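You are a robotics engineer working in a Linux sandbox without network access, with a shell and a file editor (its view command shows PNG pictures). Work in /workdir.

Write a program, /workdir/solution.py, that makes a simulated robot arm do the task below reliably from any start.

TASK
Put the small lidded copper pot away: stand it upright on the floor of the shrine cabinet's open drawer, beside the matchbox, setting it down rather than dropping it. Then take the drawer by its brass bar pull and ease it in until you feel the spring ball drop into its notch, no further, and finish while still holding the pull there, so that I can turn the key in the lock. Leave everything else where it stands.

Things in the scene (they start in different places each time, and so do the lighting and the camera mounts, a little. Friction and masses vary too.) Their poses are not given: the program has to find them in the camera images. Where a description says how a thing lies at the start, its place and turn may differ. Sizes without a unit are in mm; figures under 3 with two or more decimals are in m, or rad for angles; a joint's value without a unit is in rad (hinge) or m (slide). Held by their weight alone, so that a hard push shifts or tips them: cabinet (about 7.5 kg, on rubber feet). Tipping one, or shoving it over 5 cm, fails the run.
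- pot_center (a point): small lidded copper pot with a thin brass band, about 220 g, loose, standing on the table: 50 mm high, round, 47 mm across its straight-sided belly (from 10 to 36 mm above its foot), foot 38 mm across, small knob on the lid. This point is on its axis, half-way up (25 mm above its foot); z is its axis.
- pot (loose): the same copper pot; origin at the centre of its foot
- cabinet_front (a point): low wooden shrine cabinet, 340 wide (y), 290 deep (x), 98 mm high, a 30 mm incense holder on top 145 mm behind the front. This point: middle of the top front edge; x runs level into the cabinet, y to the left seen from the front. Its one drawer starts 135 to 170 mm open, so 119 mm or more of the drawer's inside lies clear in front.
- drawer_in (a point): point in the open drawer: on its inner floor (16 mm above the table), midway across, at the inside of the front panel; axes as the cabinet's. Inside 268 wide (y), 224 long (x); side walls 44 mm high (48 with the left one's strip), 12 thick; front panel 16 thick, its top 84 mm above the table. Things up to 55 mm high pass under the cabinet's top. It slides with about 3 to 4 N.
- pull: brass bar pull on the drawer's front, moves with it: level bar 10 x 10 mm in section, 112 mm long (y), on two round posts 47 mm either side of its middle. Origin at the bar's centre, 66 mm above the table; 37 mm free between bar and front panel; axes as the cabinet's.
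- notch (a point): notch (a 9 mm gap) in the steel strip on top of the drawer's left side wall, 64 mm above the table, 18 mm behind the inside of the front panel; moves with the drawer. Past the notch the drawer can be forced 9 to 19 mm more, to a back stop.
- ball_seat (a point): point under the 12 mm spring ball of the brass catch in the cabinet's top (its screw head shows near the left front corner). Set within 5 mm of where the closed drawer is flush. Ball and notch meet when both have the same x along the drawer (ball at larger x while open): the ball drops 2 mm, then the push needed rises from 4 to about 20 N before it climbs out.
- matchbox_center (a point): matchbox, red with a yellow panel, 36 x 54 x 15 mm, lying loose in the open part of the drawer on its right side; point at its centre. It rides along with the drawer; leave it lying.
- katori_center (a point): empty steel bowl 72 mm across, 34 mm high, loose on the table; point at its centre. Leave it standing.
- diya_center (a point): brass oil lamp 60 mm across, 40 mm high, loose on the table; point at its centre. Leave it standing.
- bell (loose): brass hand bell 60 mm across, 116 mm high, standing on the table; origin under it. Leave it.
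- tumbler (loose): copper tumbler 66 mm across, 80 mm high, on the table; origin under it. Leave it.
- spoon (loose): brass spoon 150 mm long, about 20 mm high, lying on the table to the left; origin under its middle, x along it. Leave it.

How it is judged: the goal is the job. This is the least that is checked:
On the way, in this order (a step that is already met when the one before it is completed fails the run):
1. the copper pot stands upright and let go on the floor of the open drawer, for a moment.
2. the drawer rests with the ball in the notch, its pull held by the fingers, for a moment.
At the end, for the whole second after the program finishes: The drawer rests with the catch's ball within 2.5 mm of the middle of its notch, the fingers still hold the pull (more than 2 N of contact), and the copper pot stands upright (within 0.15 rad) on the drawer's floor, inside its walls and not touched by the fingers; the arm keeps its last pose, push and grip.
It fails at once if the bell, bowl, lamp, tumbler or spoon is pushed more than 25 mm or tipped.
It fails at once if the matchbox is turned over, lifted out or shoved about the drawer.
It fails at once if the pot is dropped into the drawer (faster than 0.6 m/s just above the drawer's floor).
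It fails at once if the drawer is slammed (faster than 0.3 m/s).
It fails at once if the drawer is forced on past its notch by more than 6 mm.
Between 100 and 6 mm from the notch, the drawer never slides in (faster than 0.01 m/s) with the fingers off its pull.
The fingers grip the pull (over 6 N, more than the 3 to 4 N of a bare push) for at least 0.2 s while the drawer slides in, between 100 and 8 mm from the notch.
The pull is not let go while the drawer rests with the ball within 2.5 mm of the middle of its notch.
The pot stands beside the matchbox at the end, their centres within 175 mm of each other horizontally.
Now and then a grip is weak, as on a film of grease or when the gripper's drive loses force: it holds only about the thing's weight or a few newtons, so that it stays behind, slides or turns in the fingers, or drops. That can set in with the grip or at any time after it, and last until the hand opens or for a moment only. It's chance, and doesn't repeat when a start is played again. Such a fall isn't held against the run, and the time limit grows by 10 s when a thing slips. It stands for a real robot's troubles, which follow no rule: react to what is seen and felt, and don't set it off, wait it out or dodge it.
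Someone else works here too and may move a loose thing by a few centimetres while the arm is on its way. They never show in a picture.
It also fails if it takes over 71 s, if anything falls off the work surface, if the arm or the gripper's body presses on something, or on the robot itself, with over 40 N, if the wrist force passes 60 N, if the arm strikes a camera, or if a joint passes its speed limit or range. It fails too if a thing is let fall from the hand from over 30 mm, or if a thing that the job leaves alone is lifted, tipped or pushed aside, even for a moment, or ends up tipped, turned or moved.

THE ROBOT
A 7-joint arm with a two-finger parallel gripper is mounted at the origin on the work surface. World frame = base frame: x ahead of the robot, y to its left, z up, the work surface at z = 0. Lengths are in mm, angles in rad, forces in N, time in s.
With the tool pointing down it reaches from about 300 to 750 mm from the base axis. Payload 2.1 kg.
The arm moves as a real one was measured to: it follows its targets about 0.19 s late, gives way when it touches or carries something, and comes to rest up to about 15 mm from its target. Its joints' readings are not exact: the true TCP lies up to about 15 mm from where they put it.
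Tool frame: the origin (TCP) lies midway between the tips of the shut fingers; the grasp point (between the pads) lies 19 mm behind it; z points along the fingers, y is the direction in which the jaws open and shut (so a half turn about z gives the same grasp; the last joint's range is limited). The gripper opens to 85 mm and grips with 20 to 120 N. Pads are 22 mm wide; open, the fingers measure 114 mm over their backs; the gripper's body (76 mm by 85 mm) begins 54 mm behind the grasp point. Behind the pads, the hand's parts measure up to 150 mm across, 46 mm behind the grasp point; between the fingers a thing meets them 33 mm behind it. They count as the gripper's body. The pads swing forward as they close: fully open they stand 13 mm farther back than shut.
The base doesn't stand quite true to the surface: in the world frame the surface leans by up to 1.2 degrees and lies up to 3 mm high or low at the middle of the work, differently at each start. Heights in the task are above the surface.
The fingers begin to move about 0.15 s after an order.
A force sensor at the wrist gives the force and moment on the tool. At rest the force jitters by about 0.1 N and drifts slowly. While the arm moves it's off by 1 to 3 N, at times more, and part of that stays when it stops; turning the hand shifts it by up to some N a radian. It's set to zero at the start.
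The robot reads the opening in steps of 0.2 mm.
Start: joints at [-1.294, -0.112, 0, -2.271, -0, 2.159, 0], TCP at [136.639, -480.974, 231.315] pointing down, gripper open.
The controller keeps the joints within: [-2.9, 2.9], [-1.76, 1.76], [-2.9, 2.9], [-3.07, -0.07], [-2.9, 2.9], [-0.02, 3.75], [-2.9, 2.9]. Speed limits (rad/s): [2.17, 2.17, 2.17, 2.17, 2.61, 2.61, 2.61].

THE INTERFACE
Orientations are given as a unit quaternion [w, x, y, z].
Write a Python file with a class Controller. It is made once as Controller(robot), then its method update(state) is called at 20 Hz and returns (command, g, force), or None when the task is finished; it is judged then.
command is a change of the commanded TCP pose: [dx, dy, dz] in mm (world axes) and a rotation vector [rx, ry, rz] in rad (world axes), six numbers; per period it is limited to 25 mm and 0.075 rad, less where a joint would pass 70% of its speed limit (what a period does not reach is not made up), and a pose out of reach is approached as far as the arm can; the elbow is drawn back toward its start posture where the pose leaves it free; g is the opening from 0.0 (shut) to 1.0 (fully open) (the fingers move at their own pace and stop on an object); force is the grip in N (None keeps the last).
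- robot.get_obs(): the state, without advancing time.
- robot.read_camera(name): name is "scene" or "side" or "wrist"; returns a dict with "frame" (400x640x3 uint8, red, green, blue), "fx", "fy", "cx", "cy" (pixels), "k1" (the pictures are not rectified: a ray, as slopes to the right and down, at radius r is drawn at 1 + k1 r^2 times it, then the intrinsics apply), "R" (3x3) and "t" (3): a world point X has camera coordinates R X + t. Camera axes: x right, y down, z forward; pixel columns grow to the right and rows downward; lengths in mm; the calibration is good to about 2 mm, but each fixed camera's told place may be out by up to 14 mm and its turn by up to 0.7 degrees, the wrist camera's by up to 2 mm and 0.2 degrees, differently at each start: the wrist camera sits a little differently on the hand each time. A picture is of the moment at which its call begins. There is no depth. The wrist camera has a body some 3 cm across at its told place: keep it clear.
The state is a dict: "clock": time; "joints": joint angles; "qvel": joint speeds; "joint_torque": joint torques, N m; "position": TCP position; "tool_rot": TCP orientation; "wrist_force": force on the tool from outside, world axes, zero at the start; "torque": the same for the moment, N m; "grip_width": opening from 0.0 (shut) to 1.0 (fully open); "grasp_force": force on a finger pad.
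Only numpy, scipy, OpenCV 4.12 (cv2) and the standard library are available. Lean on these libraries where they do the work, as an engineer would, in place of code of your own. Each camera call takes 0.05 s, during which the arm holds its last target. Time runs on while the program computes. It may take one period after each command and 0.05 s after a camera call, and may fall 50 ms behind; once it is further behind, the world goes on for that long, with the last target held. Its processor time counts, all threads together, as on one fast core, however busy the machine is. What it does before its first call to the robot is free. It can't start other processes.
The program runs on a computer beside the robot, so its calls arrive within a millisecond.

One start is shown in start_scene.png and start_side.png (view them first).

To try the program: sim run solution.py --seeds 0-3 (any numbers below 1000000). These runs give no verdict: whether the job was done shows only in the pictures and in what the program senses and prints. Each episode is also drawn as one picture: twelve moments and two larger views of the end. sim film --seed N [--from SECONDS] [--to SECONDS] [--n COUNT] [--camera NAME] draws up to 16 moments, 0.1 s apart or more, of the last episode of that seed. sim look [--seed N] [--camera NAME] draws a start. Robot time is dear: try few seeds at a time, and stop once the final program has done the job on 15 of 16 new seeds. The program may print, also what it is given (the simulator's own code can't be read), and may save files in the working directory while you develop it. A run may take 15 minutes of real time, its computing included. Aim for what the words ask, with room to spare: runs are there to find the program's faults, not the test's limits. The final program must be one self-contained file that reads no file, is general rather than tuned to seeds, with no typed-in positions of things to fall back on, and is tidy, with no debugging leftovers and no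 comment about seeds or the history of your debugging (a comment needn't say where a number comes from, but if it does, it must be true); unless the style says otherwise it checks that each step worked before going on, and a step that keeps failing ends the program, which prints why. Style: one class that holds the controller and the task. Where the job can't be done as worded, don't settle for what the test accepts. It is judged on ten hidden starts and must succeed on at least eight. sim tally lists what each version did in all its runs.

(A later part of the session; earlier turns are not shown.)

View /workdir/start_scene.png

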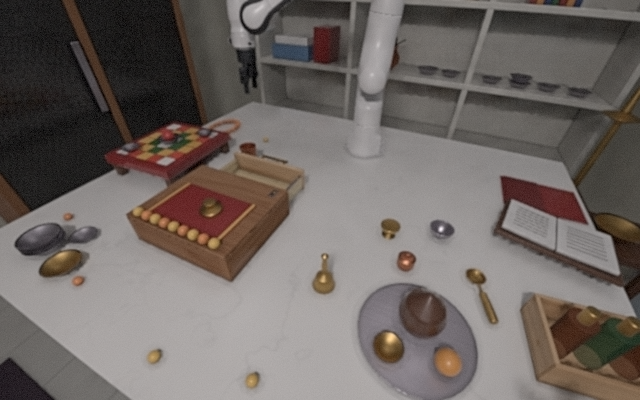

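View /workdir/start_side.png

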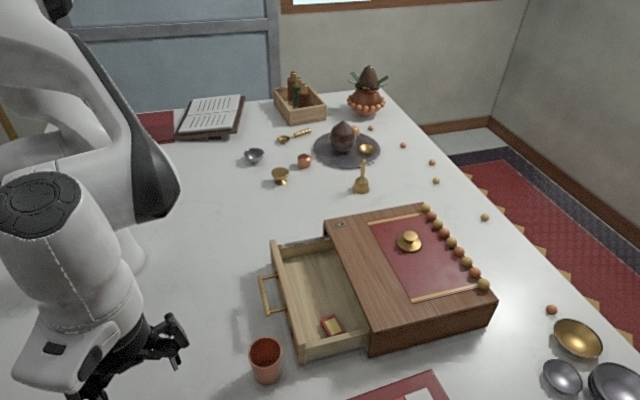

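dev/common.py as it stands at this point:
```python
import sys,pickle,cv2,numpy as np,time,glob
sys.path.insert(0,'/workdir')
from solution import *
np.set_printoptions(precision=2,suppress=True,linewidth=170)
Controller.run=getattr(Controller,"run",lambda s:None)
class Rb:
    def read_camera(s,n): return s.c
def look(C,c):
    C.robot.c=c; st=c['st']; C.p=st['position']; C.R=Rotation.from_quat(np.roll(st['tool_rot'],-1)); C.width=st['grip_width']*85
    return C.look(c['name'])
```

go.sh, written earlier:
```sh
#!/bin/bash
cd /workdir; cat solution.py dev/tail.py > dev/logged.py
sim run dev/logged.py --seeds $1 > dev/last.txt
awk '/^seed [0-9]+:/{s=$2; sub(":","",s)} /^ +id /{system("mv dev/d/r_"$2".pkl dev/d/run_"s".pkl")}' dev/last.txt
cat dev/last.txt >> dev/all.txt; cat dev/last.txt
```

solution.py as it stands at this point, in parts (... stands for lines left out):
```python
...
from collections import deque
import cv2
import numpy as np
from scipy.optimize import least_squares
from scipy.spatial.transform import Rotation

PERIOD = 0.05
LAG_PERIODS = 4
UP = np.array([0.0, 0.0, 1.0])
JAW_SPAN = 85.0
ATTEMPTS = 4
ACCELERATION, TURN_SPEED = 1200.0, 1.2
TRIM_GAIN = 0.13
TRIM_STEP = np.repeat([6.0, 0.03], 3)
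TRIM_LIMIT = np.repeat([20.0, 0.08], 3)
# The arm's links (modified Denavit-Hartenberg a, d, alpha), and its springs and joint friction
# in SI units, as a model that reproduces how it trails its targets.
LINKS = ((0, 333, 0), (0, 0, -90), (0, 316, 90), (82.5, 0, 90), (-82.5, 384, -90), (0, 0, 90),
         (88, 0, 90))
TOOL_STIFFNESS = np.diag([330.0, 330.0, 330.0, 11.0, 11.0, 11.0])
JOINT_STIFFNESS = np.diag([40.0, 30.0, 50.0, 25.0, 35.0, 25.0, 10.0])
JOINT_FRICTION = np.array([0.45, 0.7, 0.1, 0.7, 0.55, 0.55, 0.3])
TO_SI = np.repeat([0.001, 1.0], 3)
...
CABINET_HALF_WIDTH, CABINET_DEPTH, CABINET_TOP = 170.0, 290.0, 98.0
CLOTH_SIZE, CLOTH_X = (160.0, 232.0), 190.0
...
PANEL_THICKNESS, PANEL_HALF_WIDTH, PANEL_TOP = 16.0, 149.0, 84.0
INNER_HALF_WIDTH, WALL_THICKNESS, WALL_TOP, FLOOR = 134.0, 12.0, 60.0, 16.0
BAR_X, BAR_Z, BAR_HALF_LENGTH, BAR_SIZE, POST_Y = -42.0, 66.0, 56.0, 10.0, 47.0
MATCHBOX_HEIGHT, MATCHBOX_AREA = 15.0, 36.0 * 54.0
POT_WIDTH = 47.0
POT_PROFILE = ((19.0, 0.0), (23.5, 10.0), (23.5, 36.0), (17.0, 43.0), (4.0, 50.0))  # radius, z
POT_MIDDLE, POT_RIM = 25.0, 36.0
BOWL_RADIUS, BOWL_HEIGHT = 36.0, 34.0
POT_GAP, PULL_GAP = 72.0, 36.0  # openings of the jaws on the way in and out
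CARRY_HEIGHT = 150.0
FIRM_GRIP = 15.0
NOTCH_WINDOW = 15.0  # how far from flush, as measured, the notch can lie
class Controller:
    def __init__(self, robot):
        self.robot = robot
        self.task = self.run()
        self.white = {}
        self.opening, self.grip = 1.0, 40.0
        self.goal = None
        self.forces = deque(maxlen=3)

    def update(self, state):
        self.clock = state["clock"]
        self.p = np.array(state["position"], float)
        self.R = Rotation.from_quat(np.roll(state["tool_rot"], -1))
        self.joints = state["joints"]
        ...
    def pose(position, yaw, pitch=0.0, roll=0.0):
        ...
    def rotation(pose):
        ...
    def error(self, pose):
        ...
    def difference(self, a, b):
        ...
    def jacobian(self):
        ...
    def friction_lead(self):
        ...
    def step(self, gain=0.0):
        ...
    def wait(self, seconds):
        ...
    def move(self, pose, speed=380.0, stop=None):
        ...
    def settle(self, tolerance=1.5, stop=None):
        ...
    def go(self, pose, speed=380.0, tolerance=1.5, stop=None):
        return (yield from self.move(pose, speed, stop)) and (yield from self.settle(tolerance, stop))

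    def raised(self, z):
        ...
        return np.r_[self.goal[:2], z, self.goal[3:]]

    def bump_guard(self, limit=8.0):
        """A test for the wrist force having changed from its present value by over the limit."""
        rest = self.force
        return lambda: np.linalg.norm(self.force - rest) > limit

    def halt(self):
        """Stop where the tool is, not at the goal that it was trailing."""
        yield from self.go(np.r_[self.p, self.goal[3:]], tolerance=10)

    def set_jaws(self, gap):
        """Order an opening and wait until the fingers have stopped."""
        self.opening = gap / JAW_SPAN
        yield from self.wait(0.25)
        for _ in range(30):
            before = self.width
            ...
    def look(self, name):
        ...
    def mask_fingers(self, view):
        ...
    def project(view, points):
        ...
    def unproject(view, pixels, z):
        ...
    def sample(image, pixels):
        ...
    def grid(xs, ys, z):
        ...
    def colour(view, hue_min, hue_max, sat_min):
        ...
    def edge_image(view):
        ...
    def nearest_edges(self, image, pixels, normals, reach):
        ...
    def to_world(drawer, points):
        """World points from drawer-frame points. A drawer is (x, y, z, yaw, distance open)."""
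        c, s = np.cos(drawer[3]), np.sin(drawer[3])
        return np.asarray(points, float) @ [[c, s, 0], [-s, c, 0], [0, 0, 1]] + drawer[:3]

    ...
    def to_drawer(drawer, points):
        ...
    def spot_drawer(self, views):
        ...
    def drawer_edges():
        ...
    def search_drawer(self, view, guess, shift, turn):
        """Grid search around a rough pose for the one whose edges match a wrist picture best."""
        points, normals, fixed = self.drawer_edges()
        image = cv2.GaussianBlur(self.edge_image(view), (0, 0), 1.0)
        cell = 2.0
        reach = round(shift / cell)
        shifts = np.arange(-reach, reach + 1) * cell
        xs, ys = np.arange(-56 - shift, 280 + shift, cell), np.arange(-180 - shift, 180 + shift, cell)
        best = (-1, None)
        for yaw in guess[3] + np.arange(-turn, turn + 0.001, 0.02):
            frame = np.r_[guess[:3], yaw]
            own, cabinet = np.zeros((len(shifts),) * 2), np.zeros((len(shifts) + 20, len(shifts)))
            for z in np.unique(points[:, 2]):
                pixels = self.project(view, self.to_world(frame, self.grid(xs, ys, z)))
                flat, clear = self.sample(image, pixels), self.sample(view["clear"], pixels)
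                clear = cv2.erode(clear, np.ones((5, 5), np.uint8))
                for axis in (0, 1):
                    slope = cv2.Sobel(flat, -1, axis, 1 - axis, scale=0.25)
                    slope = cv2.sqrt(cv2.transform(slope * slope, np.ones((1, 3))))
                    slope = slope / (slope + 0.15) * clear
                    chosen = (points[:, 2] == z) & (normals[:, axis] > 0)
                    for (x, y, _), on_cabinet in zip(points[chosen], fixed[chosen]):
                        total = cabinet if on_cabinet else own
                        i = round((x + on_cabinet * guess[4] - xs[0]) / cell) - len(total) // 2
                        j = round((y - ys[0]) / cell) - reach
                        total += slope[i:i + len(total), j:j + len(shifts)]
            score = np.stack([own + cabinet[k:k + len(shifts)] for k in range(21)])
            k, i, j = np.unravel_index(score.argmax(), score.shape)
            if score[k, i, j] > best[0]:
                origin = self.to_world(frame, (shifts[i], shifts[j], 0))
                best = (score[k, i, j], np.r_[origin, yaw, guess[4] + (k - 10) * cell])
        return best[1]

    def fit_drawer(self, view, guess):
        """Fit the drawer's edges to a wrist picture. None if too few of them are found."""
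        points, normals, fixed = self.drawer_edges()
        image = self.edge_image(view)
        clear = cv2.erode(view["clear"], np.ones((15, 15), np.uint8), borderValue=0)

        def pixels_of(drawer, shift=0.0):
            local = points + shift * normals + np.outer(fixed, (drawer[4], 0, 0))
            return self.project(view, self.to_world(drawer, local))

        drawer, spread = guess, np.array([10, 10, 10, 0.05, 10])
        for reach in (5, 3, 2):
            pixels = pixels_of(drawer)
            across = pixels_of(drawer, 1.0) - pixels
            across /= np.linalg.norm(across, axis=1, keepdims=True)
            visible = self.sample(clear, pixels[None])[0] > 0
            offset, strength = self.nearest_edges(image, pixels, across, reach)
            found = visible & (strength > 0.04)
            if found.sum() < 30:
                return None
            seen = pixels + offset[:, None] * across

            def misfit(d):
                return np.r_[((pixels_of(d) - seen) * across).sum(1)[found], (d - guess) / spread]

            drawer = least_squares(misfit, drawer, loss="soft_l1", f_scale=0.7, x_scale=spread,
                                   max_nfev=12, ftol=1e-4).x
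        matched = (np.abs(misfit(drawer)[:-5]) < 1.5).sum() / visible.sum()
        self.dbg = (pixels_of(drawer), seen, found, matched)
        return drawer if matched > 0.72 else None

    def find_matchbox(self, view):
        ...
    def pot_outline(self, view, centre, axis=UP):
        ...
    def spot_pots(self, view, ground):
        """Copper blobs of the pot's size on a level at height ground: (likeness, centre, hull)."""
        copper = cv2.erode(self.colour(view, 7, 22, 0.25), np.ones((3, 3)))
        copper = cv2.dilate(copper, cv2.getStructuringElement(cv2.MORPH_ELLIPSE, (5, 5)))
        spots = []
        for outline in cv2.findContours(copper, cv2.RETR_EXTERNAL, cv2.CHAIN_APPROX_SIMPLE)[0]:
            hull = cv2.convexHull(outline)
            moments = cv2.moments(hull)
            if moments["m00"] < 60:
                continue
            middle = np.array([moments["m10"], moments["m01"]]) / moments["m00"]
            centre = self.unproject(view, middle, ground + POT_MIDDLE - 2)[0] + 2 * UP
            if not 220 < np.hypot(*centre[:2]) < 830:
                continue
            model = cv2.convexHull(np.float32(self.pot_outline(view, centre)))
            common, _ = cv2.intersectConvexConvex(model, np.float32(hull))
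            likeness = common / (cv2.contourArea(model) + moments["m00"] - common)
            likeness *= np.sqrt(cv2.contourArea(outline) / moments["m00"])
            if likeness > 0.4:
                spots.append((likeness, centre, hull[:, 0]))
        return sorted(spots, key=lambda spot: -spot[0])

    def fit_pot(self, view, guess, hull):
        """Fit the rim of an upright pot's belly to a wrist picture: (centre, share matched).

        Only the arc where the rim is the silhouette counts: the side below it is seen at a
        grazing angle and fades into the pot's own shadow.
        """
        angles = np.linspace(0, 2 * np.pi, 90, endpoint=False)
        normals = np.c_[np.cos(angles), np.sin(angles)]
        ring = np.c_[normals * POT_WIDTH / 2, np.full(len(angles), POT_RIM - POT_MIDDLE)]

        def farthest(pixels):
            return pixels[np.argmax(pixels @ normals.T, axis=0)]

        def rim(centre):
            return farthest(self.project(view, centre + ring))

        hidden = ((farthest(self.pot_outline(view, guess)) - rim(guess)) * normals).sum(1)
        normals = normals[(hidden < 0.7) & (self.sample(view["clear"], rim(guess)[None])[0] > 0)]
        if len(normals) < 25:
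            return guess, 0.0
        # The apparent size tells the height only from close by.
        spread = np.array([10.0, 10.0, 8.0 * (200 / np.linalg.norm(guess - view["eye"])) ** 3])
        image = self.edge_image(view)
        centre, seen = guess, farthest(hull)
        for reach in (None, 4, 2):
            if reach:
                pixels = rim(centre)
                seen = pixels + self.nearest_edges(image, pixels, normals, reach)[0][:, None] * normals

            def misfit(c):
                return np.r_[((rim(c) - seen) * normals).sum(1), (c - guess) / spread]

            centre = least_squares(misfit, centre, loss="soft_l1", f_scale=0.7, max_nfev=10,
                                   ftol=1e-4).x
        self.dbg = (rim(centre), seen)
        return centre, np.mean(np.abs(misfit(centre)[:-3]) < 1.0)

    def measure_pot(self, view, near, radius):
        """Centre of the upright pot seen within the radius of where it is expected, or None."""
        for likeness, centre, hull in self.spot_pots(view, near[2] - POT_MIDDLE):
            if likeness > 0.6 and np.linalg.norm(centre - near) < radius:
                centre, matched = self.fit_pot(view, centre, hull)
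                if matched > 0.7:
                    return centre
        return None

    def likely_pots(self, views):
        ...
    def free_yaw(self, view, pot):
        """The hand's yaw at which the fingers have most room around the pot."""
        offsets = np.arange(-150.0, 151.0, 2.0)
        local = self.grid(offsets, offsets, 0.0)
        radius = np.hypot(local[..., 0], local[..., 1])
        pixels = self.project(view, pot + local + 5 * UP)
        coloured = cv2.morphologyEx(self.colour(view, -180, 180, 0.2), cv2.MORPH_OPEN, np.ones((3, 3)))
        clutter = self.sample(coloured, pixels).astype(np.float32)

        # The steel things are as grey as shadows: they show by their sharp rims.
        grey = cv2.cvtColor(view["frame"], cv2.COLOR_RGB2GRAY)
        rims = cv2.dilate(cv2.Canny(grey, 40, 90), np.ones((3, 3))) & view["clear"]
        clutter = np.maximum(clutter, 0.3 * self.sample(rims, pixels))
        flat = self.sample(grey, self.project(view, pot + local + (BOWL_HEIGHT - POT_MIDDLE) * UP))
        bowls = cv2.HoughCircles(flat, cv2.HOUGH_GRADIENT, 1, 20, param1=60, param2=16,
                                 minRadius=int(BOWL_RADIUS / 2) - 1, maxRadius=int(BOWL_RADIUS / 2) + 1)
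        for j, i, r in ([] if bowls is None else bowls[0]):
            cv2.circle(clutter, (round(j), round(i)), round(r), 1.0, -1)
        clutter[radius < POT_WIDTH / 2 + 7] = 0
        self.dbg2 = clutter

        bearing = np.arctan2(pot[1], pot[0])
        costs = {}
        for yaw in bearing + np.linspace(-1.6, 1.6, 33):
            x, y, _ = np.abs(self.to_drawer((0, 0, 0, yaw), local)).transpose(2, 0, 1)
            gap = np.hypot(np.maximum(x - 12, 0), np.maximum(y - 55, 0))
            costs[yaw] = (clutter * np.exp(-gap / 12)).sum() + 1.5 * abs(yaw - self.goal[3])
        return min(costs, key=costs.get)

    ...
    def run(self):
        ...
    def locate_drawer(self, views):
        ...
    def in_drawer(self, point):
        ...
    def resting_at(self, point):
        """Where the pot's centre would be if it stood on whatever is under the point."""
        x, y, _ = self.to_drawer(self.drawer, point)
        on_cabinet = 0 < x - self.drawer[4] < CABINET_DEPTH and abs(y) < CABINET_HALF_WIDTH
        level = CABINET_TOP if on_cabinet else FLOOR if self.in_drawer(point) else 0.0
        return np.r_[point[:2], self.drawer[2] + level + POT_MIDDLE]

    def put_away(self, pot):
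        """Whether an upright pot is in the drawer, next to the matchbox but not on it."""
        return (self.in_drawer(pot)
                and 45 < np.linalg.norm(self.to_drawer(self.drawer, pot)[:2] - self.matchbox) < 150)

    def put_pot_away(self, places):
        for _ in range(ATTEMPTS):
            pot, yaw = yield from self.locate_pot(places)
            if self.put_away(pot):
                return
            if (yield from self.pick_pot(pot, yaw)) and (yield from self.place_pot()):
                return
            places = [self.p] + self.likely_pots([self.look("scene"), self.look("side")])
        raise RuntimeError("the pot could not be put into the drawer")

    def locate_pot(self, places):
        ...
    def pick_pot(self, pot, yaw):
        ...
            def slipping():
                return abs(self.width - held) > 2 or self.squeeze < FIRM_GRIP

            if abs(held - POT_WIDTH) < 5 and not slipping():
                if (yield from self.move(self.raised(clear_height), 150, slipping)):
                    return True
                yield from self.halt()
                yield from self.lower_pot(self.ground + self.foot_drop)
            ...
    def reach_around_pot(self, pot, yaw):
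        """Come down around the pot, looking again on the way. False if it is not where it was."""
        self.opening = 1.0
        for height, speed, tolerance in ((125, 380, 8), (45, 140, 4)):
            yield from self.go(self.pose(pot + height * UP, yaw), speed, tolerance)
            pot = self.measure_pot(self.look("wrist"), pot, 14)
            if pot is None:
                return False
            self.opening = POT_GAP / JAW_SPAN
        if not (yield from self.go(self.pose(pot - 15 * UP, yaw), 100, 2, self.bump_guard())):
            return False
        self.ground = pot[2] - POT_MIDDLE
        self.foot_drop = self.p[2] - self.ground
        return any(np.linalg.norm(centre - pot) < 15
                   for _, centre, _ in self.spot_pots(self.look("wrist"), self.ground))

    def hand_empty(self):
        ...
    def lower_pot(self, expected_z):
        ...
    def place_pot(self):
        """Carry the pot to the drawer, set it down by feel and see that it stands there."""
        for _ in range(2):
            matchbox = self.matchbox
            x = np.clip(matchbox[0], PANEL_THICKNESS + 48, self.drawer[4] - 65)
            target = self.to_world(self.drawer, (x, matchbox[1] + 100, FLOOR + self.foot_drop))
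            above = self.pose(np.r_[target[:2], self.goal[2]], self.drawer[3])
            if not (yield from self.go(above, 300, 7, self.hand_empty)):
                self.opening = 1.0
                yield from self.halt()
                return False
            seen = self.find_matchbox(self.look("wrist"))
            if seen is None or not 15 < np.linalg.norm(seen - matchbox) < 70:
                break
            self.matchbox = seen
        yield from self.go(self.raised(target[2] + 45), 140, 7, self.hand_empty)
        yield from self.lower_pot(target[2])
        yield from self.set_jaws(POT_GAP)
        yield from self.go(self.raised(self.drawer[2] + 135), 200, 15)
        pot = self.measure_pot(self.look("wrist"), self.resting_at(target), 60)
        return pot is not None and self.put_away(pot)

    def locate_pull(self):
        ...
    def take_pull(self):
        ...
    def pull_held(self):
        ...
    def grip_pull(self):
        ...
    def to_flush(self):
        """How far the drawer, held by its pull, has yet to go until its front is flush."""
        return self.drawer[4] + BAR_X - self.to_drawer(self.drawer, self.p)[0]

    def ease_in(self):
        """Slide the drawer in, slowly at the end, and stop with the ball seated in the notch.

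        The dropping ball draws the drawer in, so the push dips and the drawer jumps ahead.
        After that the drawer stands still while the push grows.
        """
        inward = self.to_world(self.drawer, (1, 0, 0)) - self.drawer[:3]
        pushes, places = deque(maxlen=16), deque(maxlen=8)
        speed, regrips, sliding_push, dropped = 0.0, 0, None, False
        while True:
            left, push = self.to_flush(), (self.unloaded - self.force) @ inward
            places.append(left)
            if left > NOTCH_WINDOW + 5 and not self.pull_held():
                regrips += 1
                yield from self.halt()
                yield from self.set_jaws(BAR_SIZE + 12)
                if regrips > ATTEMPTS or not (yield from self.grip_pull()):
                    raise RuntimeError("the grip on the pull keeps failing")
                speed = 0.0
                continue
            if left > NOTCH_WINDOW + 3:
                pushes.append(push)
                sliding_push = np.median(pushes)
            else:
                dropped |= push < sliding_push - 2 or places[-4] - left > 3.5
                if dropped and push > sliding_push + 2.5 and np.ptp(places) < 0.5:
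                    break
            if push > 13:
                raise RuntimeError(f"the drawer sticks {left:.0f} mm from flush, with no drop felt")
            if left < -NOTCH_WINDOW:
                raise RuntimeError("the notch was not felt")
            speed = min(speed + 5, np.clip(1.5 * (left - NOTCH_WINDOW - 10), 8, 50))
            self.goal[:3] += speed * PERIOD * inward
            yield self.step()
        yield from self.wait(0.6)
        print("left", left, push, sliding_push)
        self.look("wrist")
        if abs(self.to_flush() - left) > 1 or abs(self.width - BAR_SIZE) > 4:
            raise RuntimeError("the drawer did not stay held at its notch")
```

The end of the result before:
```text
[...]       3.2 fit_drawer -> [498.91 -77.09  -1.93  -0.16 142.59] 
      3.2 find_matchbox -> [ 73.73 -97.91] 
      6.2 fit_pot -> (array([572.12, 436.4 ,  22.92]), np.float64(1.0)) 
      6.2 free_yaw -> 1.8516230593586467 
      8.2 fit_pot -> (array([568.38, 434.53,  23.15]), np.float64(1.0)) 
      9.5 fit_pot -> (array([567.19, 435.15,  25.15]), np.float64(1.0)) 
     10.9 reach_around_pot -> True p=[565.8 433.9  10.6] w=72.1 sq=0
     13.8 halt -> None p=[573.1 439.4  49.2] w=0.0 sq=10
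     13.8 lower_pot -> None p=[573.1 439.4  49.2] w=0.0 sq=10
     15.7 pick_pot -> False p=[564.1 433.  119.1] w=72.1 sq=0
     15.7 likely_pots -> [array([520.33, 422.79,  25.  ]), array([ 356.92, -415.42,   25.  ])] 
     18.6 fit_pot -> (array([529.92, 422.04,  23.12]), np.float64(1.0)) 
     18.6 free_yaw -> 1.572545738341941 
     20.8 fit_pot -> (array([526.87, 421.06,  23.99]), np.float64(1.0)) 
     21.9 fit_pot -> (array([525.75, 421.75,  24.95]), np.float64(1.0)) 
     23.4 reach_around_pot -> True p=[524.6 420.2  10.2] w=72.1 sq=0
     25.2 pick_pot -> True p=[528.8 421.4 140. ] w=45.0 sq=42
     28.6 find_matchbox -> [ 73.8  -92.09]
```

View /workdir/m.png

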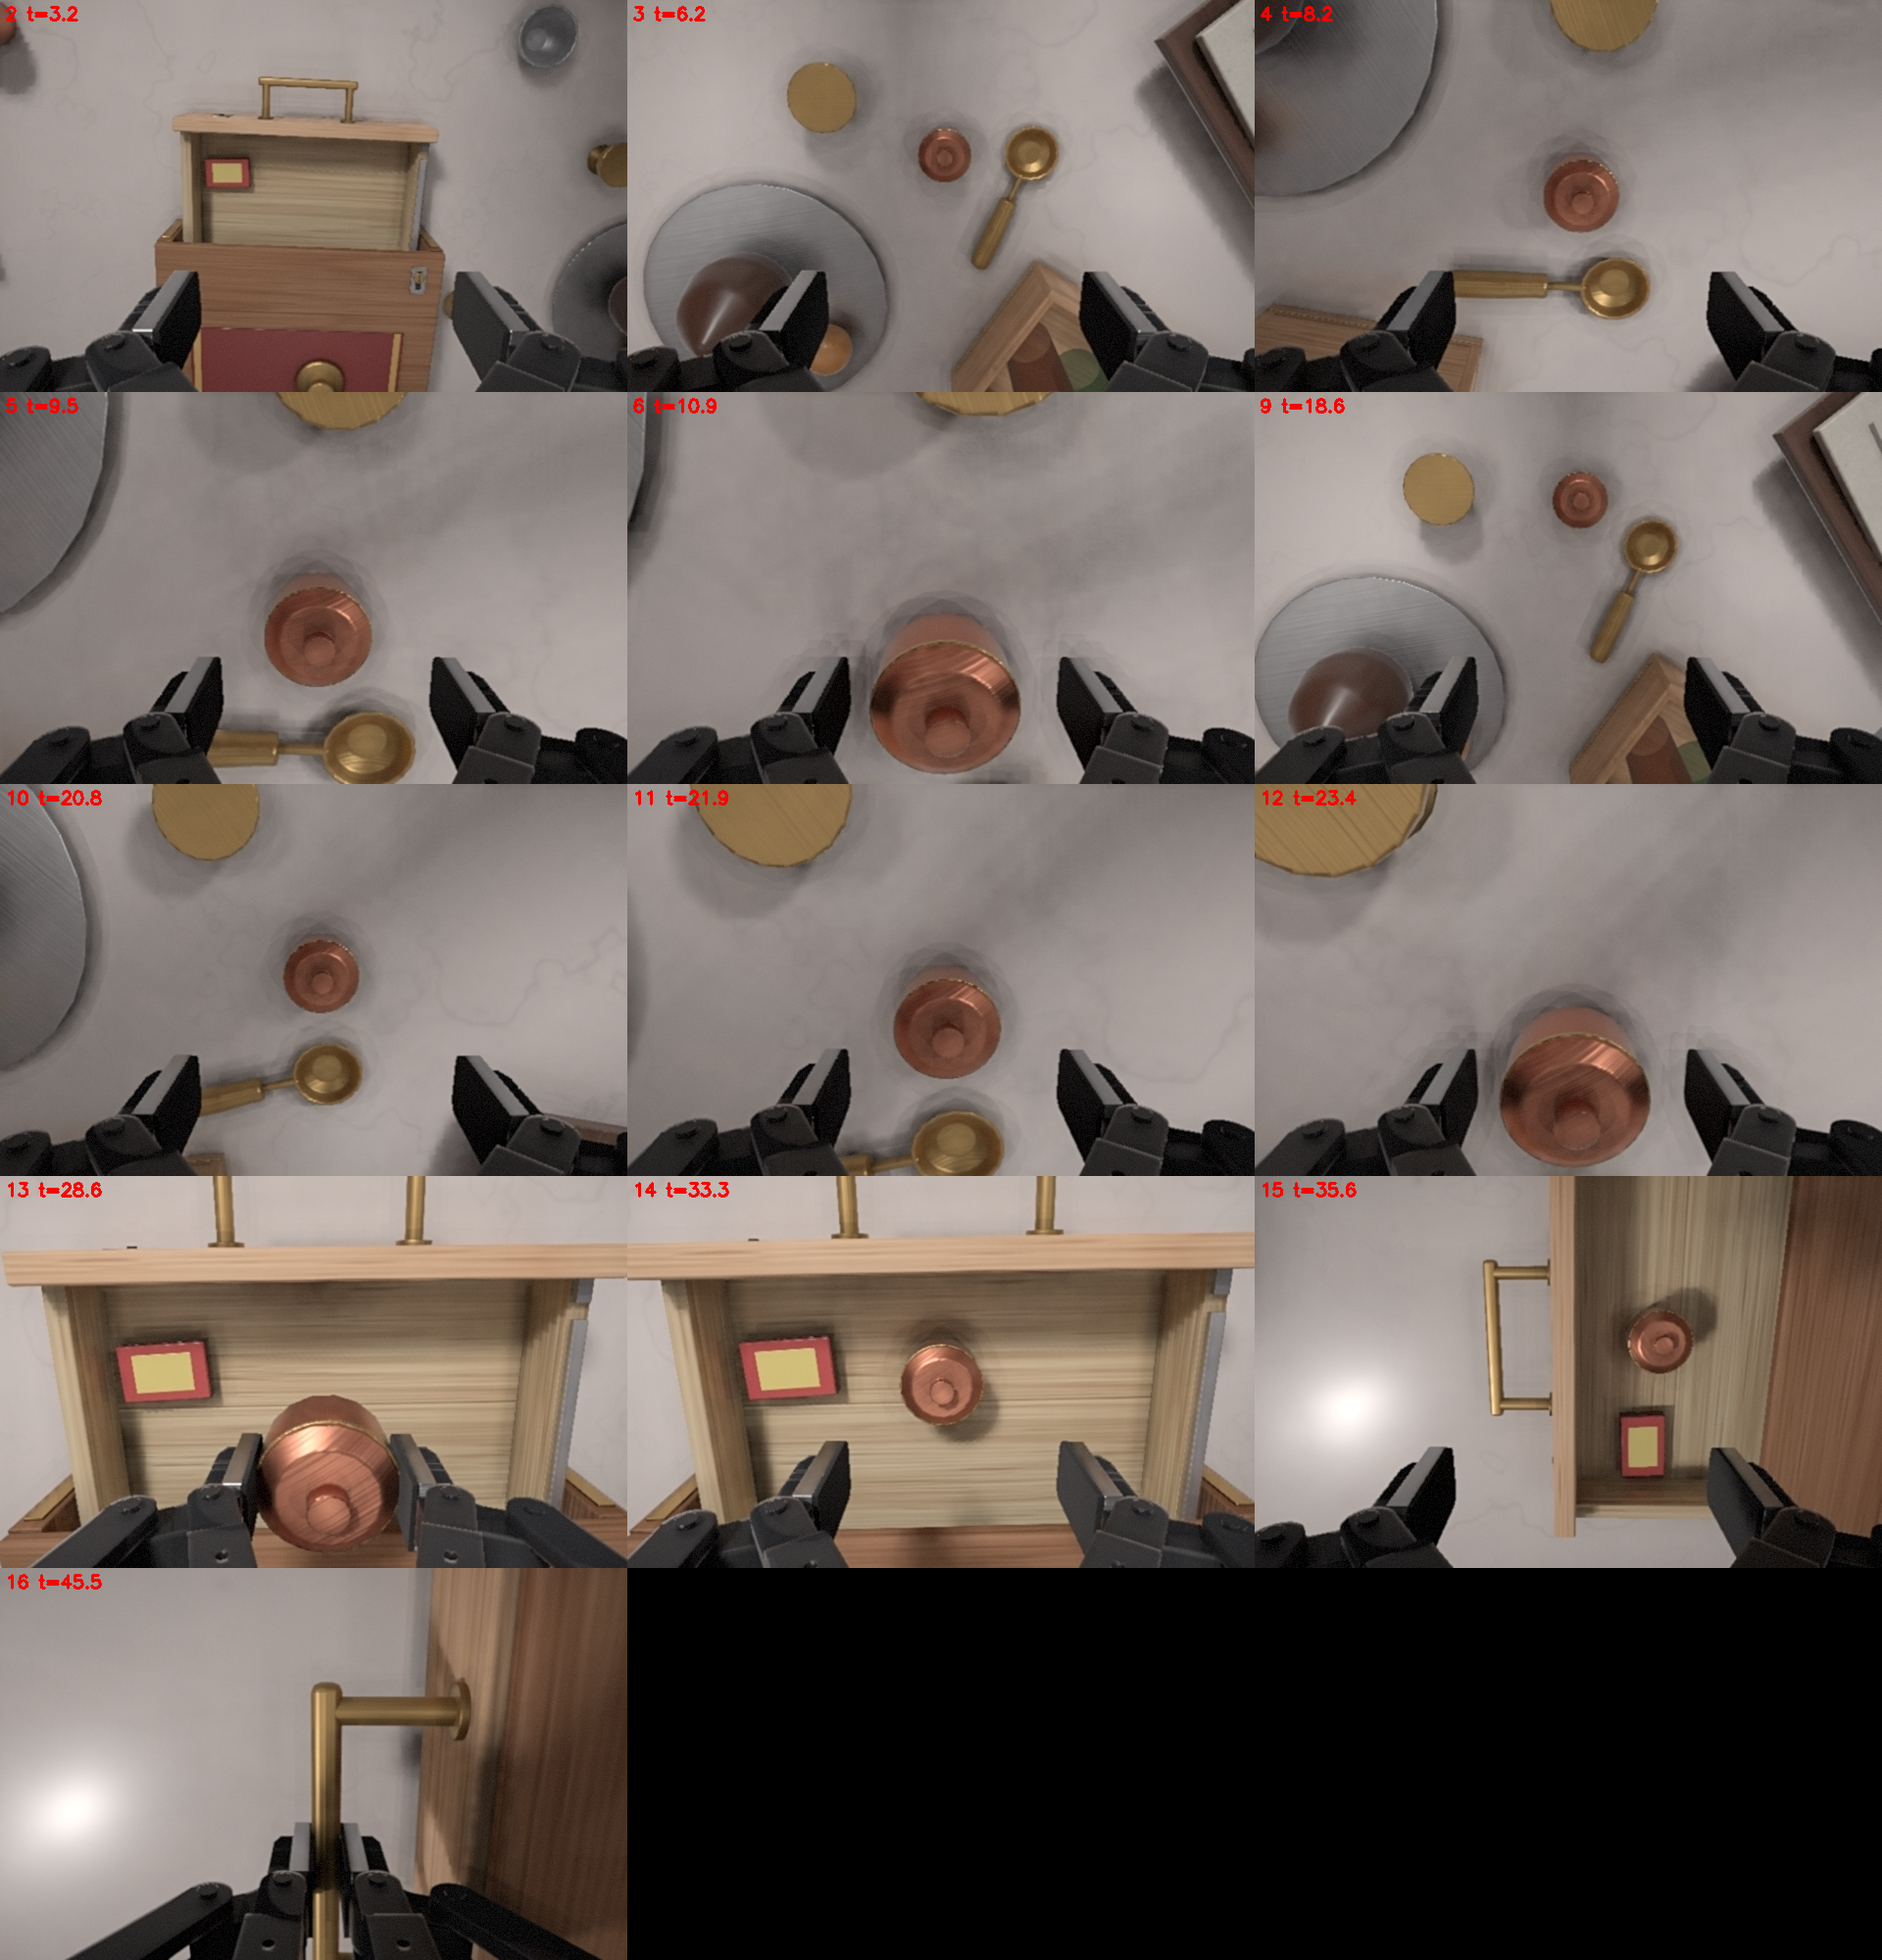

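```bash
cd /workdir; cat > dev/t8.py <<'E'
from common import *
for f in sorted(glob.glob('dev/d/run_*.pkl')):
    log,pics,ev,keep=pickle.load(open(f,'rb'))
    C=Controller(Rb()); out=[]
    for c in pics[:6]:
        v=look(C,c); m=cv2.erode(C.colour(v,7,31,.3),np.ones((3,3)))
        sp=C.spot_pots(v,0)
        o=[]
        for k,ce,h in sp[:3]:
            if k<.55: continue
            mm=np.zeros(m.shape,np.uint8); cv2.fillConvexPoly(mm,h,1); mm=cv2.erode(mm,np.ones((5,5)))>0
            o.append(f"{k:.2f}/h{np.median(v['hue'][mm]):.0f}/s{np.median(v['sat'][mm]):.2f}")
        out.append(' '.join(o))
    v=look(C,pics[0]); m=cv2.erode(C.colour(v,7,31,.4),np.ones((3,3))); n,lab,st,cen=cv2.connectedComponentsWithStats(m)
    org=[round(float(np.median(v['hue'][lab==i]))) for i in range(1,n) if 100<st[i,4]<700 and cen[i,1]>240 and 330<cen[i,0]<520 and np.median(v['val'][lab==i])>.45]
    print(f[10:-4],' | '.join(out),org)
E
python3 dev/t8.py
```

```text
10 0.76/h17/s0.38 | 0.64/h9/s0.29 0.61/h18/s0.33 | 0.92/h16/s0.46 0.61/h15/s0.43 | 0.93/h16/s0.49 | 0.91/h16/s0.49 | 0.87/h16/s0.49 [26]
11 0.90/h18/s0.48 | 0.76/h18/s0.35 |  | 0.94/h17/s0.48 | 0.90/h17/s0.48 | 0.89/h17/s0.47 [29]
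12 0.90/h17/s0.49 | 0.87/h18/s0.46 | 0.94/h17/s0.47 | 0.94/h17/s0.48 | 0.93/h17/s0.49 | 0.90/h17/s0.51 [17, 30]
13 0.88/h17/s0.48 | 0.86/h17/s0.45 | 0.67/h15/s0.42 0.66/h16/s0.43 0.56/h13/s0.50 | 0.95/h15/s0.44 | 0.89/h15/s0.44 | 0.85/h15/s0.44 [17, 29]
14 0.67/h18/s0.36 0.61/h16/s0.43 0.59/h17/s0.54 | 0.81/h18/s0.44 0.60/h23/s0.43 | 0.68/h17/s0.36 | 0.90/h17/s0.38 | 0.87/h17/s0.41 | 0.83/h17/s0.42 [30]
15 0.86/h18/s0.48 0.56/h17/s0.59 | 0.81/h19/s0.44 | 0.93/h16/s0.43 | 0.93/h15/s0.40 | 0.91/h16/s0.42 | 0.87/h16/s0.43 [28]
2 0.89/h19/s0.48 0.70/h16/s0.59 | 0.76/h19/s0.44 |  | 0.93/h18/s0.47 | 0.88/h18/s0.46 | 0.84/h19/s0.47 0.70/h15/s0.60 []
3 0.85/h18/s0.47 0.57/h16/s0.54 | 0.82/h18/s0.43 | 0.92/h17/s0.43 | 0.94/h17/s0.48 | 0.90/h17/s0.48 | 0.85/h17/s0.48 [29]
4 0.82/h17/s0.38 | 0.78/h19/s0.38 | 0.92/h17/s0.42 | 0.93/h16/s0.41 | 0.91/h17/s0.42 | 0.87/h17/s0.44 [27]
5 0.88/h20/s0.47 0.62/h18/s0.45 | 0.85/h20/s0.43 | 0.65/h19/s0.43 | 0.87/h19/s0.48 | 0.80/h19/s0.47 | 0.81/h19/s0.47 [29]
6 0.75/h19/s0.36 0.60/h20/s0.35 0.57/h18/s0.49 | 0.85/h20/s0.42 | 0.56/h15/s0.60 | 0.93/h19/s0.48 | 0.90/h19/s0.49 | 0.87/h19/s0.49 [28]
7 0.73/h20/s0.39 0.61/h16/s0.41 | 0.78/h20/s0.43 | 0.72/h17/s0.43 | 0.87/h18/s0.48 | 0.86/h18/s0.48 | 0.84/h18/s0.47 [30]
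8 0.69/h17/s0.37 | 0.71/h17/s0.36 | 0.90/h17/s0.45 | 0.92/h17/s0.46 | 0.87/h17/s0.47 | 0.70/h17/s0.37 0.56/h13/s0.28 [28]
9 0.82/h20/s0.46 0.62/h16/s0.43 | 0.71/h20/s0.36 | 0.68/h20/s0.43 | 0.91/h18/s0.37 | 0.91/h18/s0.39 | 0.87/h20/s0.45 0.64/h16/s0.43 []
```

```bash
cd /workdir; python3 - <<'E'
s=open('solution.py').read()
def rep(a,b):
    global s
    assert s.count(a)==1,(a,s.count(a)); s=s.replace(a,b)
rep("self.colour(view, 7, 22, 0.25)","self.colour(view, 7, 23, 0.22)")
rep("likeness > 0.6 and","likeness > 0.5 and")
rep('''    def halt(self):
        """Stop where the tool is, not at the goal that it was trailing."""
        yield from self.go(np.r_[self.p, self.goal[3:]], tolerance=10)

''','')
rep('''                yield from self.halt()
                yield from self.lower_pot(''','''                yield from self.wait(0.6)
                yield from self.lower_pot(''')
rep('''                self.opening = 1.0
                yield from self.halt()
''','''                self.opening = 1.0
                yield from self.wait(0.5)
''')
rep('''                yield from self.halt()
                yield from self.set_jaws(BAR''','''                yield from self.wait(0.4)
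                yield from self.go(np.r_[self.p, self.goal[3:]], tolerance=10)  # take the push off
                yield from self.set_jaws(BAR''')
rep('''            places = [self.p] + self.likely_pots([self.look("scene"), self.look("side")])
''','''            places = self.likely_pots([self.look("scene"), self.look("side")])
            near = [np.linalg.norm((place - self.p)[:2]) < 250 for place in places]
            places.insert(0 if near[:1] != [True] else 1, self.p)
''')
rep('''            near = [np.linalg.norm((place - self.p)[:2]) < 250 for place in places]
            places.insert(0 if near[:1] != [True] else 1, self.p)
''','''            seen_nearby = bool(places) and np.linalg.norm((places[0] - self.p)[:2]) < 250
            places.insert(1 if seen_nearby else 0, self.p)
''')
rep('''        """The hand's yaw at which the fingers have most room around the pot."""
''','''        """The hand's yaw at which the fingers have most room around the pot."""
        if self.in_drawer(pot):
            by_wall = abs(self.to_drawer(self.drawer, pot)[1]) > INNER_HALF_WIDTH - 55
            return self.drawer[3] - by_wall * np.pi / 2
''')
rep('''        return self.drawer[4] + BAR_X - self.to_drawer(self.drawer, self.p)[0]
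''','''        bar = self.to_drawer(self.drawer, self.p)[0] - (self.width - BAR_SIZE) / 2
        return self.drawer[4] + BAR_X - bar
''')
rep('''            if left > NOTCH_WINDOW + 3:
                pushes.append(push)
                sliding_push = np.median(pushes)
            else:
''','''            near_notch = left < NOTCH_WINDOW + 3
            if not near_notch:
                pushes.append(push)
                sliding_push = np.median(pushes)
            else:
''')
rep('''            if push > 13:
                raise RuntimeError(f"the drawer sticks {left:.0f} mm from flush, with no drop felt")''','''            if push > (sliding_push + 8 if near_notch else 20):
                raise RuntimeError(f"the drawer sticks {left:.0f} mm from flush")''')
rep('''        print("left", left, push, sliding_push)
        self.look("wrist")
''','')
rep('''        self.dbg = (pixels_of(drawer), seen, found, matched)
''','')
rep('''        self.dbg = (rim(centre), seen)
''','')
rep('''        self.dbg2 = clutter
''','')
rep("ATTEMPTS = 4","ATTEMPTS = 5")
rep('''        self.forces = deque(maxlen=3)
''','''        self.forces = deque(maxlen=3)
        self.drawer = None  # x, y, z, yaw and distance open
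        self.matchbox = None  # x, y in the drawer frame
        self.ground = None  # height of the pot's foot where it was picked up
        self.foot_drop = None  # how far the held pot's foot is below the TCP
        self.unloaded = None  # wrist force just before the pull was gripped
''')
rep('''"""World points from drawer-frame points. A drawer is (x, y, z, yaw, distance open)."""''','''"""World points from drawer-frame points."""''')
rep('''        coloured = cv2.morphologyEx(self.colour(view, -180, 180, 0.2), cv2.MORPH_OPEN, np.ones((3, 3)))
''','''        coloured = self.colour(view, -180, 180, 0.2)
        coloured = cv2.morphologyEx(coloured, cv2.MORPH_OPEN, np.ones((3, 3)))
''')
rep('''        bowls = cv2.HoughCircles(flat, cv2.HOUGH_GRADIENT, 1, 20, param1=60, param2=16,
                                 minRadius=int(BOWL_RADIUS / 2) - 1, maxRadius=int(BOWL_RADIUS / 2) + 1)''','''        size = round(BOWL_RADIUS / cell)
        bowls = cv2.HoughCircles(flat, cv2.HOUGH_GRADIENT, 1, 20, param1=60, param2=16,
                                 minRadius=size - 1, maxRadius=size + 1)''')
rep("        offsets = np.arange(-150.0, 151.0, 2.0)\n","        cell = 2.0\n        offsets = np.arange(-150.0, 151.0, cell)\n")
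rep('''                seen = pixels + self.nearest_edges(image, pixels, normals, reach)[0][:, None] * normals
''','''                offset, _ = self.nearest_edges(image, pixels, normals, reach)
                seen = pixels + offset[:, None] * normals
''')
rep('''        xs, ys = np.arange(-56 - shift, 280 + shift, cell), np.arange(-180 - shift, 180 + shift, cell)
''','''        xs = np.arange(-56 - shift, guess[4] + 110 + shift, cell)
        ys = np.arange(-180 - shift, 180 + shift, cell)
''')
rep('''        return (yield from self.move(pose, speed, stop)) and (yield from self.settle(tolerance, stop))
''','''        return ((yield from self.move(pose, speed, stop))
                and (yield from self.settle(tolerance, stop)))
''')
rep("def put_away(self, pot)","def beside_matchbox(self, pot)"); s=s.replace("self.put_away(","self.beside_matchbox(")
open('solution.py','w').write(s)
E
cat > dev/t9.py <<'E'
from common import *
for f in sorted(glob.glob('dev/d/run_*.pkl')):
    log,pics,ev,keep=pickle.load(open(f,'rb'))
    C=Controller(Rb()); V=[look(C,c) for c in pics]; pl=C.likely_pots(V[:2]); o=[]
    first=[e[2][0] for e in ev if e[1]=='fit_pot'][0]
    for t,n,r,i in ev:
        if n=='fit_pot' and f[10:-4] not in '23':
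            p=C.measure_pot(V[i],r[0],14); o.append('None' if p is None else f'{np.linalg.norm(p-r[0]):.1f}')
    d=C.fit_drawer(V[2],C.search_drawer(V[2],C.spot_drawer(V[:2]),60,.1))
    print(f[10:-4],round(np.linalg.norm(pl[0]-first)),o,(d-C.spot_drawer(V[:2])))
E
python3 dev/t9.py; awk 'length>100' solution.py
```

```text
10 32 ['0.1', '0.7', '0.1', '0.3'] [ 17.66 -26.12   2.58  -0.04  -1.55]
11 11 ['0.1', '0.2', '0.1', '0.1', '0.2', '0.1', '0.4'] [ 18.45 -13.03  -1.93  -0.04  -9.41]
12 18 ['0.0', '2.2', '0.1', '0.1'] [ 20.85 -21.21   2.05  -0.04  -0.47]
13 33 ['0.6', '0.2', '0.1', '0.1'] [ 26.69 -17.57   1.21  -0.01  -8.12]
14 12 ['0.9', '0.6', '0.4', '0.7'] [-0.4  -9.62  4.   -0.04  7.28]
15 13 ['0.3', '0.8', '1.0', '0.1'] [ 15.19 -11.91  -2.5   -0.03   5.3 ]
2 19 [] [-10.1  -28.38  -3.37  -0.02   4.78]
3 24 [] [10.69 -9.51 -3.06 -0.04 -6.19]
4 22 ['0.2', '0.7', '0.1', '0.1'] [16.14 -3.95  4.41 -0.02  0.93]
5 15 ['0.4', '0.0', '0.1', '0.2'] [ 22.7  -21.41  -1.64  -0.01 -12.21]
6 15 ['1.0', '0.9', '0.1', '0.2'] [-20.22 -21.52   7.35  -0.02  13.41]
7 24 ['0.2', '0.8', '0.1', '0.2'] [ 21.36 -26.3   -0.17  -0.03   0.22]
8 6 ['0.1', '0.3', '0.5', '0.1', '0.0'] [-0.68 -1.23  1.64 -0.03  7.79]
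9 20 ['0.1', '0.6', '1.1', '0.4', '0.2'] [ 12.04 -16.32   2.66  -0.03   4.26]
```

```bash
cd /workdir; cat > dev/inject.py <<'E'

_L=Controller
class Controller(_L):
    t_drop=None; weak=0
    def update(s,st):
        st=dict(st)
        if s.weak==0 and s.unloaded is not None and s.width<12 and s.to_flush()<90: s.weak=1
        if s.weak==1:
            st['grasp_force']=3.0
            if st['grip_width']*85>15: s.weak=2
        r=_L.update(s,st)
        if r is None: return r
        if s.t_drop is None and s.foot_drop and s.p[2]>125 and 40<s.width<50:
            y=s.to_drawer(s.drawer,s.p)[1]
            if y<(300,200,130)[int(abs(s._pics[0]['t'][0])*1000)%3]: s.t_drop=s.clock; print('INJECT drop at y',y)
        if s.t_drop and s.clock-s.t_drop<0.09: r=(r[0],0.62,r[2])
        return r
E
sed 's#dev/tail.py >#dev/tail.py dev/inject.py >#' dev/go.sh > dev/goi.sh; bash dev/goi.sh 16-19 | grep -v -E "spot_dr|fit_dr|find_m|free_y| id "
```

```text
seed 16: ran (30.98 s, 0.23 s of it while the program computed)
  peaks (forces smoothed over 0.04 s; joint_speed as a share of its limit): {'wrist_N': 5.46, 'joint_speed': 0.41}; upsets: ['pot was moved 20 mm at 6.5 s']
  printed:
      0.1 likely_pots -> [array([364.51, 343.57,  25.  ]), array([ 608.06, -500.53,   25.  ]), array([ 318.87, -357.23,   25.  ]), array([ 308.04, -659.32,   25.  ]), array([ 374.95, -516.54,   25.  ]), array([ 564.87, -179.04,   25.  ])] 
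      6.2 fit_pot -> (array([360.75, 344.56,  29.38]), np.float64(1.0)) 
      7.3 reach_around_pot -> False p=[361.  345.3 151.3] w=85.0 sq=0
      7.5 pick_pot -> False p=[361.2 345.9 151.5] w=85.0 sq=0
      7.5 likely_pots -> [array([383.57, 340.3 ,  25.  ]), array([ 606.29, -501.35,   25.  ]), array([ 318.94, -357.28,   25.  ]), array([ 308.01, -657.81,   25.  ]), array([ 557.89, -351.98,   25.  ]), array([707.5 , -50.23,  25.  ]), array([ 444.45, -655.76,   25.  ]), array([ 567.57, -156.97,   25.  ])] 
      8.7 fit_pot -> (array([380.25, 340.83,  29.71]), np.float64(1.0)) 
      9.8 fit_pot -> (array([378.41, 342.57,  28.26]), np.float64(1.0)) 
     11.1 fit_pot -> (array([376.71, 342.93,  30.05]), np.float64(1.0)) 
     12.4 reach_around_pot -> True p=[375.5 341.6  15.7] w=72.1 sq=0
     14.3 pick_pot -> True p=[379.7 342.6 145.6] w=45.1 sq=42
    INJECT drop at y 293.2771662056236
     16.8 place_pot -> False p=[499.7 -83.7 156. ] w=50.5 sq=0
     16.8 likely_pots -> [array([362.99,  30.79,  25.  ]), array([ 606.89, -500.06,   25.  ]), array([ 318.87, -357.23,   25.  ]), array([ 308.01, -657.81,   25.  ]), array([ 443.82, -653.95,   25.  ])] 
     18.6 fit_pot -> (array([356.64,  20.89,  29.71]), np.float64(0.7377049180327869)) 
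     20.6 fit_pot -> (array([357.2 ,  22.37,  29.98]), np.float64(0.38596491228070173)) 
     20.6 reach_around_pot -> False p=[355.   20.7 150.1] w=85.0 sq=0
     20.7 pick_pot -> False p=[355.4  20.7 150.3] w=85.0 sq=0
     20.7 likely_pots -> [array([363.02,  30.92,  25.  ]), array([ 606.7 , -501.95,   25.  ]), array([ 319.34, -357.14,   25.  ]), array([ 564.74, -181.36,   25.  ]), array([ 303.66, -660.96,   25.  ]), array([ 444.45, -655.76,   25.  ])] 
     22.8 fit_pot -> (array([356.41,  21.09,  29.96]), np.float64(0.6825396825396826)) 
     23.5 fit_pot -> (array([356.74,  20.88,  29.63]), np.float64(0.7049180327868853)) 
     25.4 fit_pot -> (array([356.17,  23.97,  33.99]), np.float64(0.39285714285714285)) 
     25.4 reach_around_pot -> False p=[354.3  18.8 151.8] w=85.0 sq=0
     25.5 pick_pot -> False p=[354.7  18.8 151.9] w=85.0 sq=0
     25.5 likely_pots -> [array([362.99,  30.76,  25.  ]), array([ 606.24, -503.19,   25.  ]), array([ 319.27, -357.09,   25.  ]), array([677.68, -49.57,  25.  ]), array([ 308.04, -659.32,   25.  ]), array([ 576.18, -160.82,   25.  ]), array([ 556.91, -309.42,   25.  ]), array([ 443.82, -653.95,   25.  ])] 
     27.4 fit_pot -> (array([356.26,  21.02,  29.97]), np.float64(0.7619047619047619)) 
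     29.5 fit_pot -> (array([356.87,  16.84,  13.23]), np.float64(0.5892857142857143)) 
     29.5 reach_around_pot -> False p=[354.6  19.1 153. ] w=85.0 sq=0
     29.6 pick_pot -> False p=[355.   19.1 153.2] w=85.0 sq=0
     29.6 likely_pots -> [array([362.96,  30.93,  25.  ]), array([ 606.27, -502.02,   25.  ]), array([ 318.94, -357.28,   25.  ]), array([ 303.31, -662.95,   25.  ]), array([ 375.7 , -514.22,   25.  ]), array([ 444.45, -655.76,   25.  ])] 
    Stopped at 29.6 s: the pot could not be put into the drawer.
seed 17: ran (30.69 s, 0.24 s of it while the program computed)
  peaks (forces smoothed over 0.04 s; joint_speed as a share of its limit): {'wrist_N': 4.69, 'joint_speed': 0.6}
  printed:
      0.1 likely_pots -> [array([350.69, 336.43,  25.  ]), array([ 308.  , -403.73,   25.  ]), array([ 495.34, -337.08,   25.  ]), array([ 456.46, -659.64,   25.  ])] 
      5.7 fit_pot -> (array([361.74, 336.61,  23.3 ]), np.float64(1.0)) 
      7.2 fit_pot -> (array([358.61, 336.98,  27.69]), np.float64(1.0)) 
      8.4 fit_pot -> (array([357.42, 338.38,  29.73]), np.float64(1.0)) 
      9.8 reach_around_pot -> True p=[356.6 337.2  16. ] w=72.1 sq=0
     11.7 pick_pot -> True p=[359.8 339.5 138.9] w=45.1 sq=43
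    INJECT drop at y 124.4061092040385
     15.2 place_pot -> False p=[ 498.1 -254.8  149. ] w=50.5 sq=0
     15.2 likely_pots -> [array([ 487.8 , -318.76,   25.  ]), array([ 315.68, -410.13,   25.  ]), array([ 314.23, -671.01,   25.  ]), array([ 456.13, -659.85,   25.  ])] 
     16.5 fit_pot -> (array([ 476.9 , -312.78,  100.58]), np.float64(0.6206896551724138)) 
     17.9 fit_pot -> (array([ 493.65, -323.05,   39.14]), np.float64(0.7407407407407407)) 
     19.8 fit_pot -> (array([ 466.06, -322.33,  111.9 ]), np.float64(0.6666666666666666)) 
     19.8 reach_around_pot -> False p=[ 494.8 -323.7  163.7] w=85.0 sq=0
     20.1 pick_pot -> False p=[ 494.8 -324.   163.7] w=85.0 sq=0
     20.1 likely_pots -> [array([ 487.28, -319.56,   25.  ]), array([ 306.06, -406.95,   25.  ]), array([ 168.58, -620.  ,   25.  ]), array([ 320.87, -531.39,   25.  ]), array([ 314.65, -670.8 ,   25.  ]), array([ 456.46, -659.64,   25.  ])] 
     21.4 fit_pot -> (array([ 492.59, -322.63,   38.92]), np.float64(0.7)) 
     22.0 fit_pot -> (array([ 493.67, -322.33,   39.33]), np.float64(0.7142857142857143)) 
     23.2 fit_pot -> (array([ 481.55, -322.09,   72.19]), np.float64(0.631578947368421)) 
     23.2 reach_around_pot -> False p=[ 494.9 -320.6  163.9] w=85.0 sq=0
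     23.5 pick_pot -> False p=[ 495.7 -322.2  161.9] w=85.0 sq=0
     23.5 likely_pots -> [array([ 487.3 , -319.47,   25.  ]), array([ 306.34, -406.36,   25.  ]), array([ 314.47, -670.86,   25.  ])] 
     24.8 fit_pot -> (array([ 493.45, -322.57,   39.17]), np.float64(0.6271186440677966)) 
     25.4 fit_pot -> (array([ 491.37, -319.91,   41.75]), np.float64(0.6290322580645161)) 
    Stopped at 29.3 s: the pot was not found.
seed 18: ran (42.55 s, 0.25 s of it while the program computed)
  peaks (forces smoothed over 0.04 s; joint_speed as a share of its limit): {'wrist_N': 6.45, 'joint_speed': 0.56}; upsets: ['pot was moved 35 mm at 6.9 s']
  printed:
      0.1 likely_pots -> [array([682.14, 226.11,  25.  ]), array([ 108.47, -626.57,   25.  ]), array([ 689.21, -324.57,   25.  ]), array([ 314.23, -644.52,   25.  ]), array([ 765.44, -222.62,   25.  ]), array([ 380.69, -399.53,   25.  ]), array([ 602.18, -504.42,   25.  ])] 
      6.2 fit_pot -> (array([689.39, 203.17,  30.14]), np.float64(1.0)) 
      7.5 reach_around_pot -> False p=[688.6 203.3 152.7] w=85.0 sq=0
      7.7 pick_pot -> False p=[689.1 203.6 152.9] w=85.0 sq=0
      7.7 likely_pots -> [array([714.38, 243.98,  25.  ]), array([ 700.08, -311.  ,   25.  ]), array([ 135.89, -614.71,   25.  ]), array([ 601.98, -504.76,   25.  ]), array([ 380.84, -399.83,   25.  ]), array([ 443.55, -646.09,   25.  ])] 
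      9.4 fit_pot -> (array([719.76, 219.68,  30.66]), np.float64(1.0)) 
     11.4 fit_pot -> (array([716.96, 221.38,  35.21]), np.float64(1.0)) 
     12.6 fit_pot -> (array([715.41, 222.17,  37.62]), np.float64(1.0)) 
     13.8 reach_around_pot -> True p=[714.1 221.8  22. ] w=72.1 sq=0
     15.7 pick_pot -> True p=[717.5 222.6 145.2] w=45.1 sq=43
    INJECT drop at y 288.9594583917799
     17.8 place_pot -> False p=[ 583.1 -103.9  156.5] w=50.5 sq=0
     17.8 likely_pots -> [array([540.59, 137.06,  25.  ]), array([ 689.7 , -313.36,   25.  ]), array([ 602.56, -503.03,   25.  ]), array([ 380.83, -399.82,   25.  ]), array([ 443.55, -646.09,   25.  ])] 
     19.4 fit_pot -> (array([543.59, 113.42,  30.22]), np.float64(0.8360655737704918)) 
     21.1 fit_pot -> (array([546.47, 113.99,  27.49]), np.float64(0.8245614035087719)) 
     22.4 fit_pot -> (array([547.15, 114.14,  25.75]), np.float64(0.8214285714285714)) 
     23.8 reach_around_pot -> True p=[547.6 114.   11.6] w=72.1 sq=0
     25.7 pick_pot -> True p=[545.6 116.2 145.5] w=46.1 sq=41
     31.4 lower_pot -> None p=[ 557.5 -164.5   28.1] w=46.1 sq=41
     33.1 fit_pot -> (array([ 552.46, -164.19,   42.73]), np.float64(0.603448275862069)) 
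     33.1 place_pot -> False p=[ 559.9 -164.1  149.6] w=72.1 sq=0
     33.1 likely_pots -> [array([ 548.83, -141.08,   25.  ]), array([ 602.17, -504.98,   25.  ]), array([ 765.19, -221.48,   25.  ]), array([ 380.72, -399.59,   25.  ]), array([ 443.88, -645.78,   25.  ])] 
     34.5 fit_pot -> (array([ 555.49, -166.91,   46.28]), np.float64(0.6842105263157895)) 
     35.3 fit_pot -> (array([ 555.59, -167.43,   46.05]), np.float64(0.6935483870967742)) 
     35.3 fit_pot -> (array([ 548.26, -261.08,   46.18]), np.float64(0.5370370370370371)) 
    Stopped at 41.2 s: the pot was not found.
seed 19: ran (31.06 s, 0.16 s of it while the program computed)
  peaks (forces smoothed over 0.04 s; joint_speed as a share of its limit): {'wrist_N': 6.43, 'joint_speed': 0.58}
  printed:
      0.1 likely_pots -> [array([338.89, 408.47,  25.  ]), array([  90.7 , -649.99,   25.  ]), array([669.18,  -7.03,  25.  ]), array([782.72, -66.87,  25.  ]), array([299.21, 554.56,  25.  ]), array([ 290.54, -677.31,   25.  ]), array([ 594.1 , -512.35,   25.  ]), array([ 368.6 , -358.11,   25.  ])] 
      6.5 fit_pot -> (array([356.51, 407.5 ,  24.15]), np.float64(1.0)) 
      8.1 fit_pot -> (array([353.41, 408.12,  27.54]), np.float64(1.0)) 
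      9.3 fit_pot -> (array([352.25, 408.23,  30.23]), np.float64(1.0)) 
     10.7 reach_around_pot -> True p=[351.1 406.7  15.5] w=72.1 sq=0
     12.5 pick_pot -> True p=[355.3 408.9 140.2] w=45.3 sq=42
    INJECT drop at y 297.4436509714364
     15.2 place_pot -> False p=[542.5 -42.7 150.2] w=50.5 sq=0
     15.2 likely_pots -> [array([441.85,  28.47,  25.  ]), array([682.97,  -7.22,  25.  ]), array([ 293.99, -673.72,   25.  ]), array([ 302.45, -536.03,   25.  ]), array([ 107.4, -648. ,   25. ]), array([772.37, -74.09,  25.  ]), array([ 594.33, -512.76,   25.  ]), array([294.72, 552.68,  25.  ]), array([ 368.59, -358.19,   25.  ])] 
     17.3 fit_pot -> (array([448.61,  20.43,  24.48]), np.float64(0.7758620689655172)) 
     19.9 fit_pot -> (array([453.61,  17.61,   6.63]), np.float64(0.5964912280701754)) 
     19.9 reach_around_pot -> False p=[450.3  19.9 149.9] w=85.0 sq=0
     20.0 pick_pot -> False p=[449.7  19.9 150.1] w=85.0 sq=0
     20.0 likely_pots -> [array([441.88,  28.51,  25.  ]), array([ 587.96, -514.44,   25.  ]), array([773.87, -71.88,  25.  ]), array([ 293.99, -673.72,   25.  ]), array([ 305.01, -533.8 ,   25.  ]), array([ 108.55, -646.02,   25.  ]), array([ 368.65, -358.13,   25.  ]), array([297.45, 560.4 ,  25.  ])] 
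     21.7 fit_pot -> (array([448.27,  20.14,  24.57]), np.float64(0.6724137931034483)) 
     22.4 fit_pot -> (array([448.61,  20.13,  24.56]), np.float64(0.6833333333333333)) 
    Stopped at 29.7 s: the pot was not found.
seed 16 drawn, picture: /workdir/pics/film_29_16.png
seed 17 drawn, picture: /workdir/pics/film_29_17.png
seed 18 drawn, picture: /workdir/pics/film_29_18.png
seed 19 drawn, picture: /workdir/pics/film_29_19.png
4 run
```

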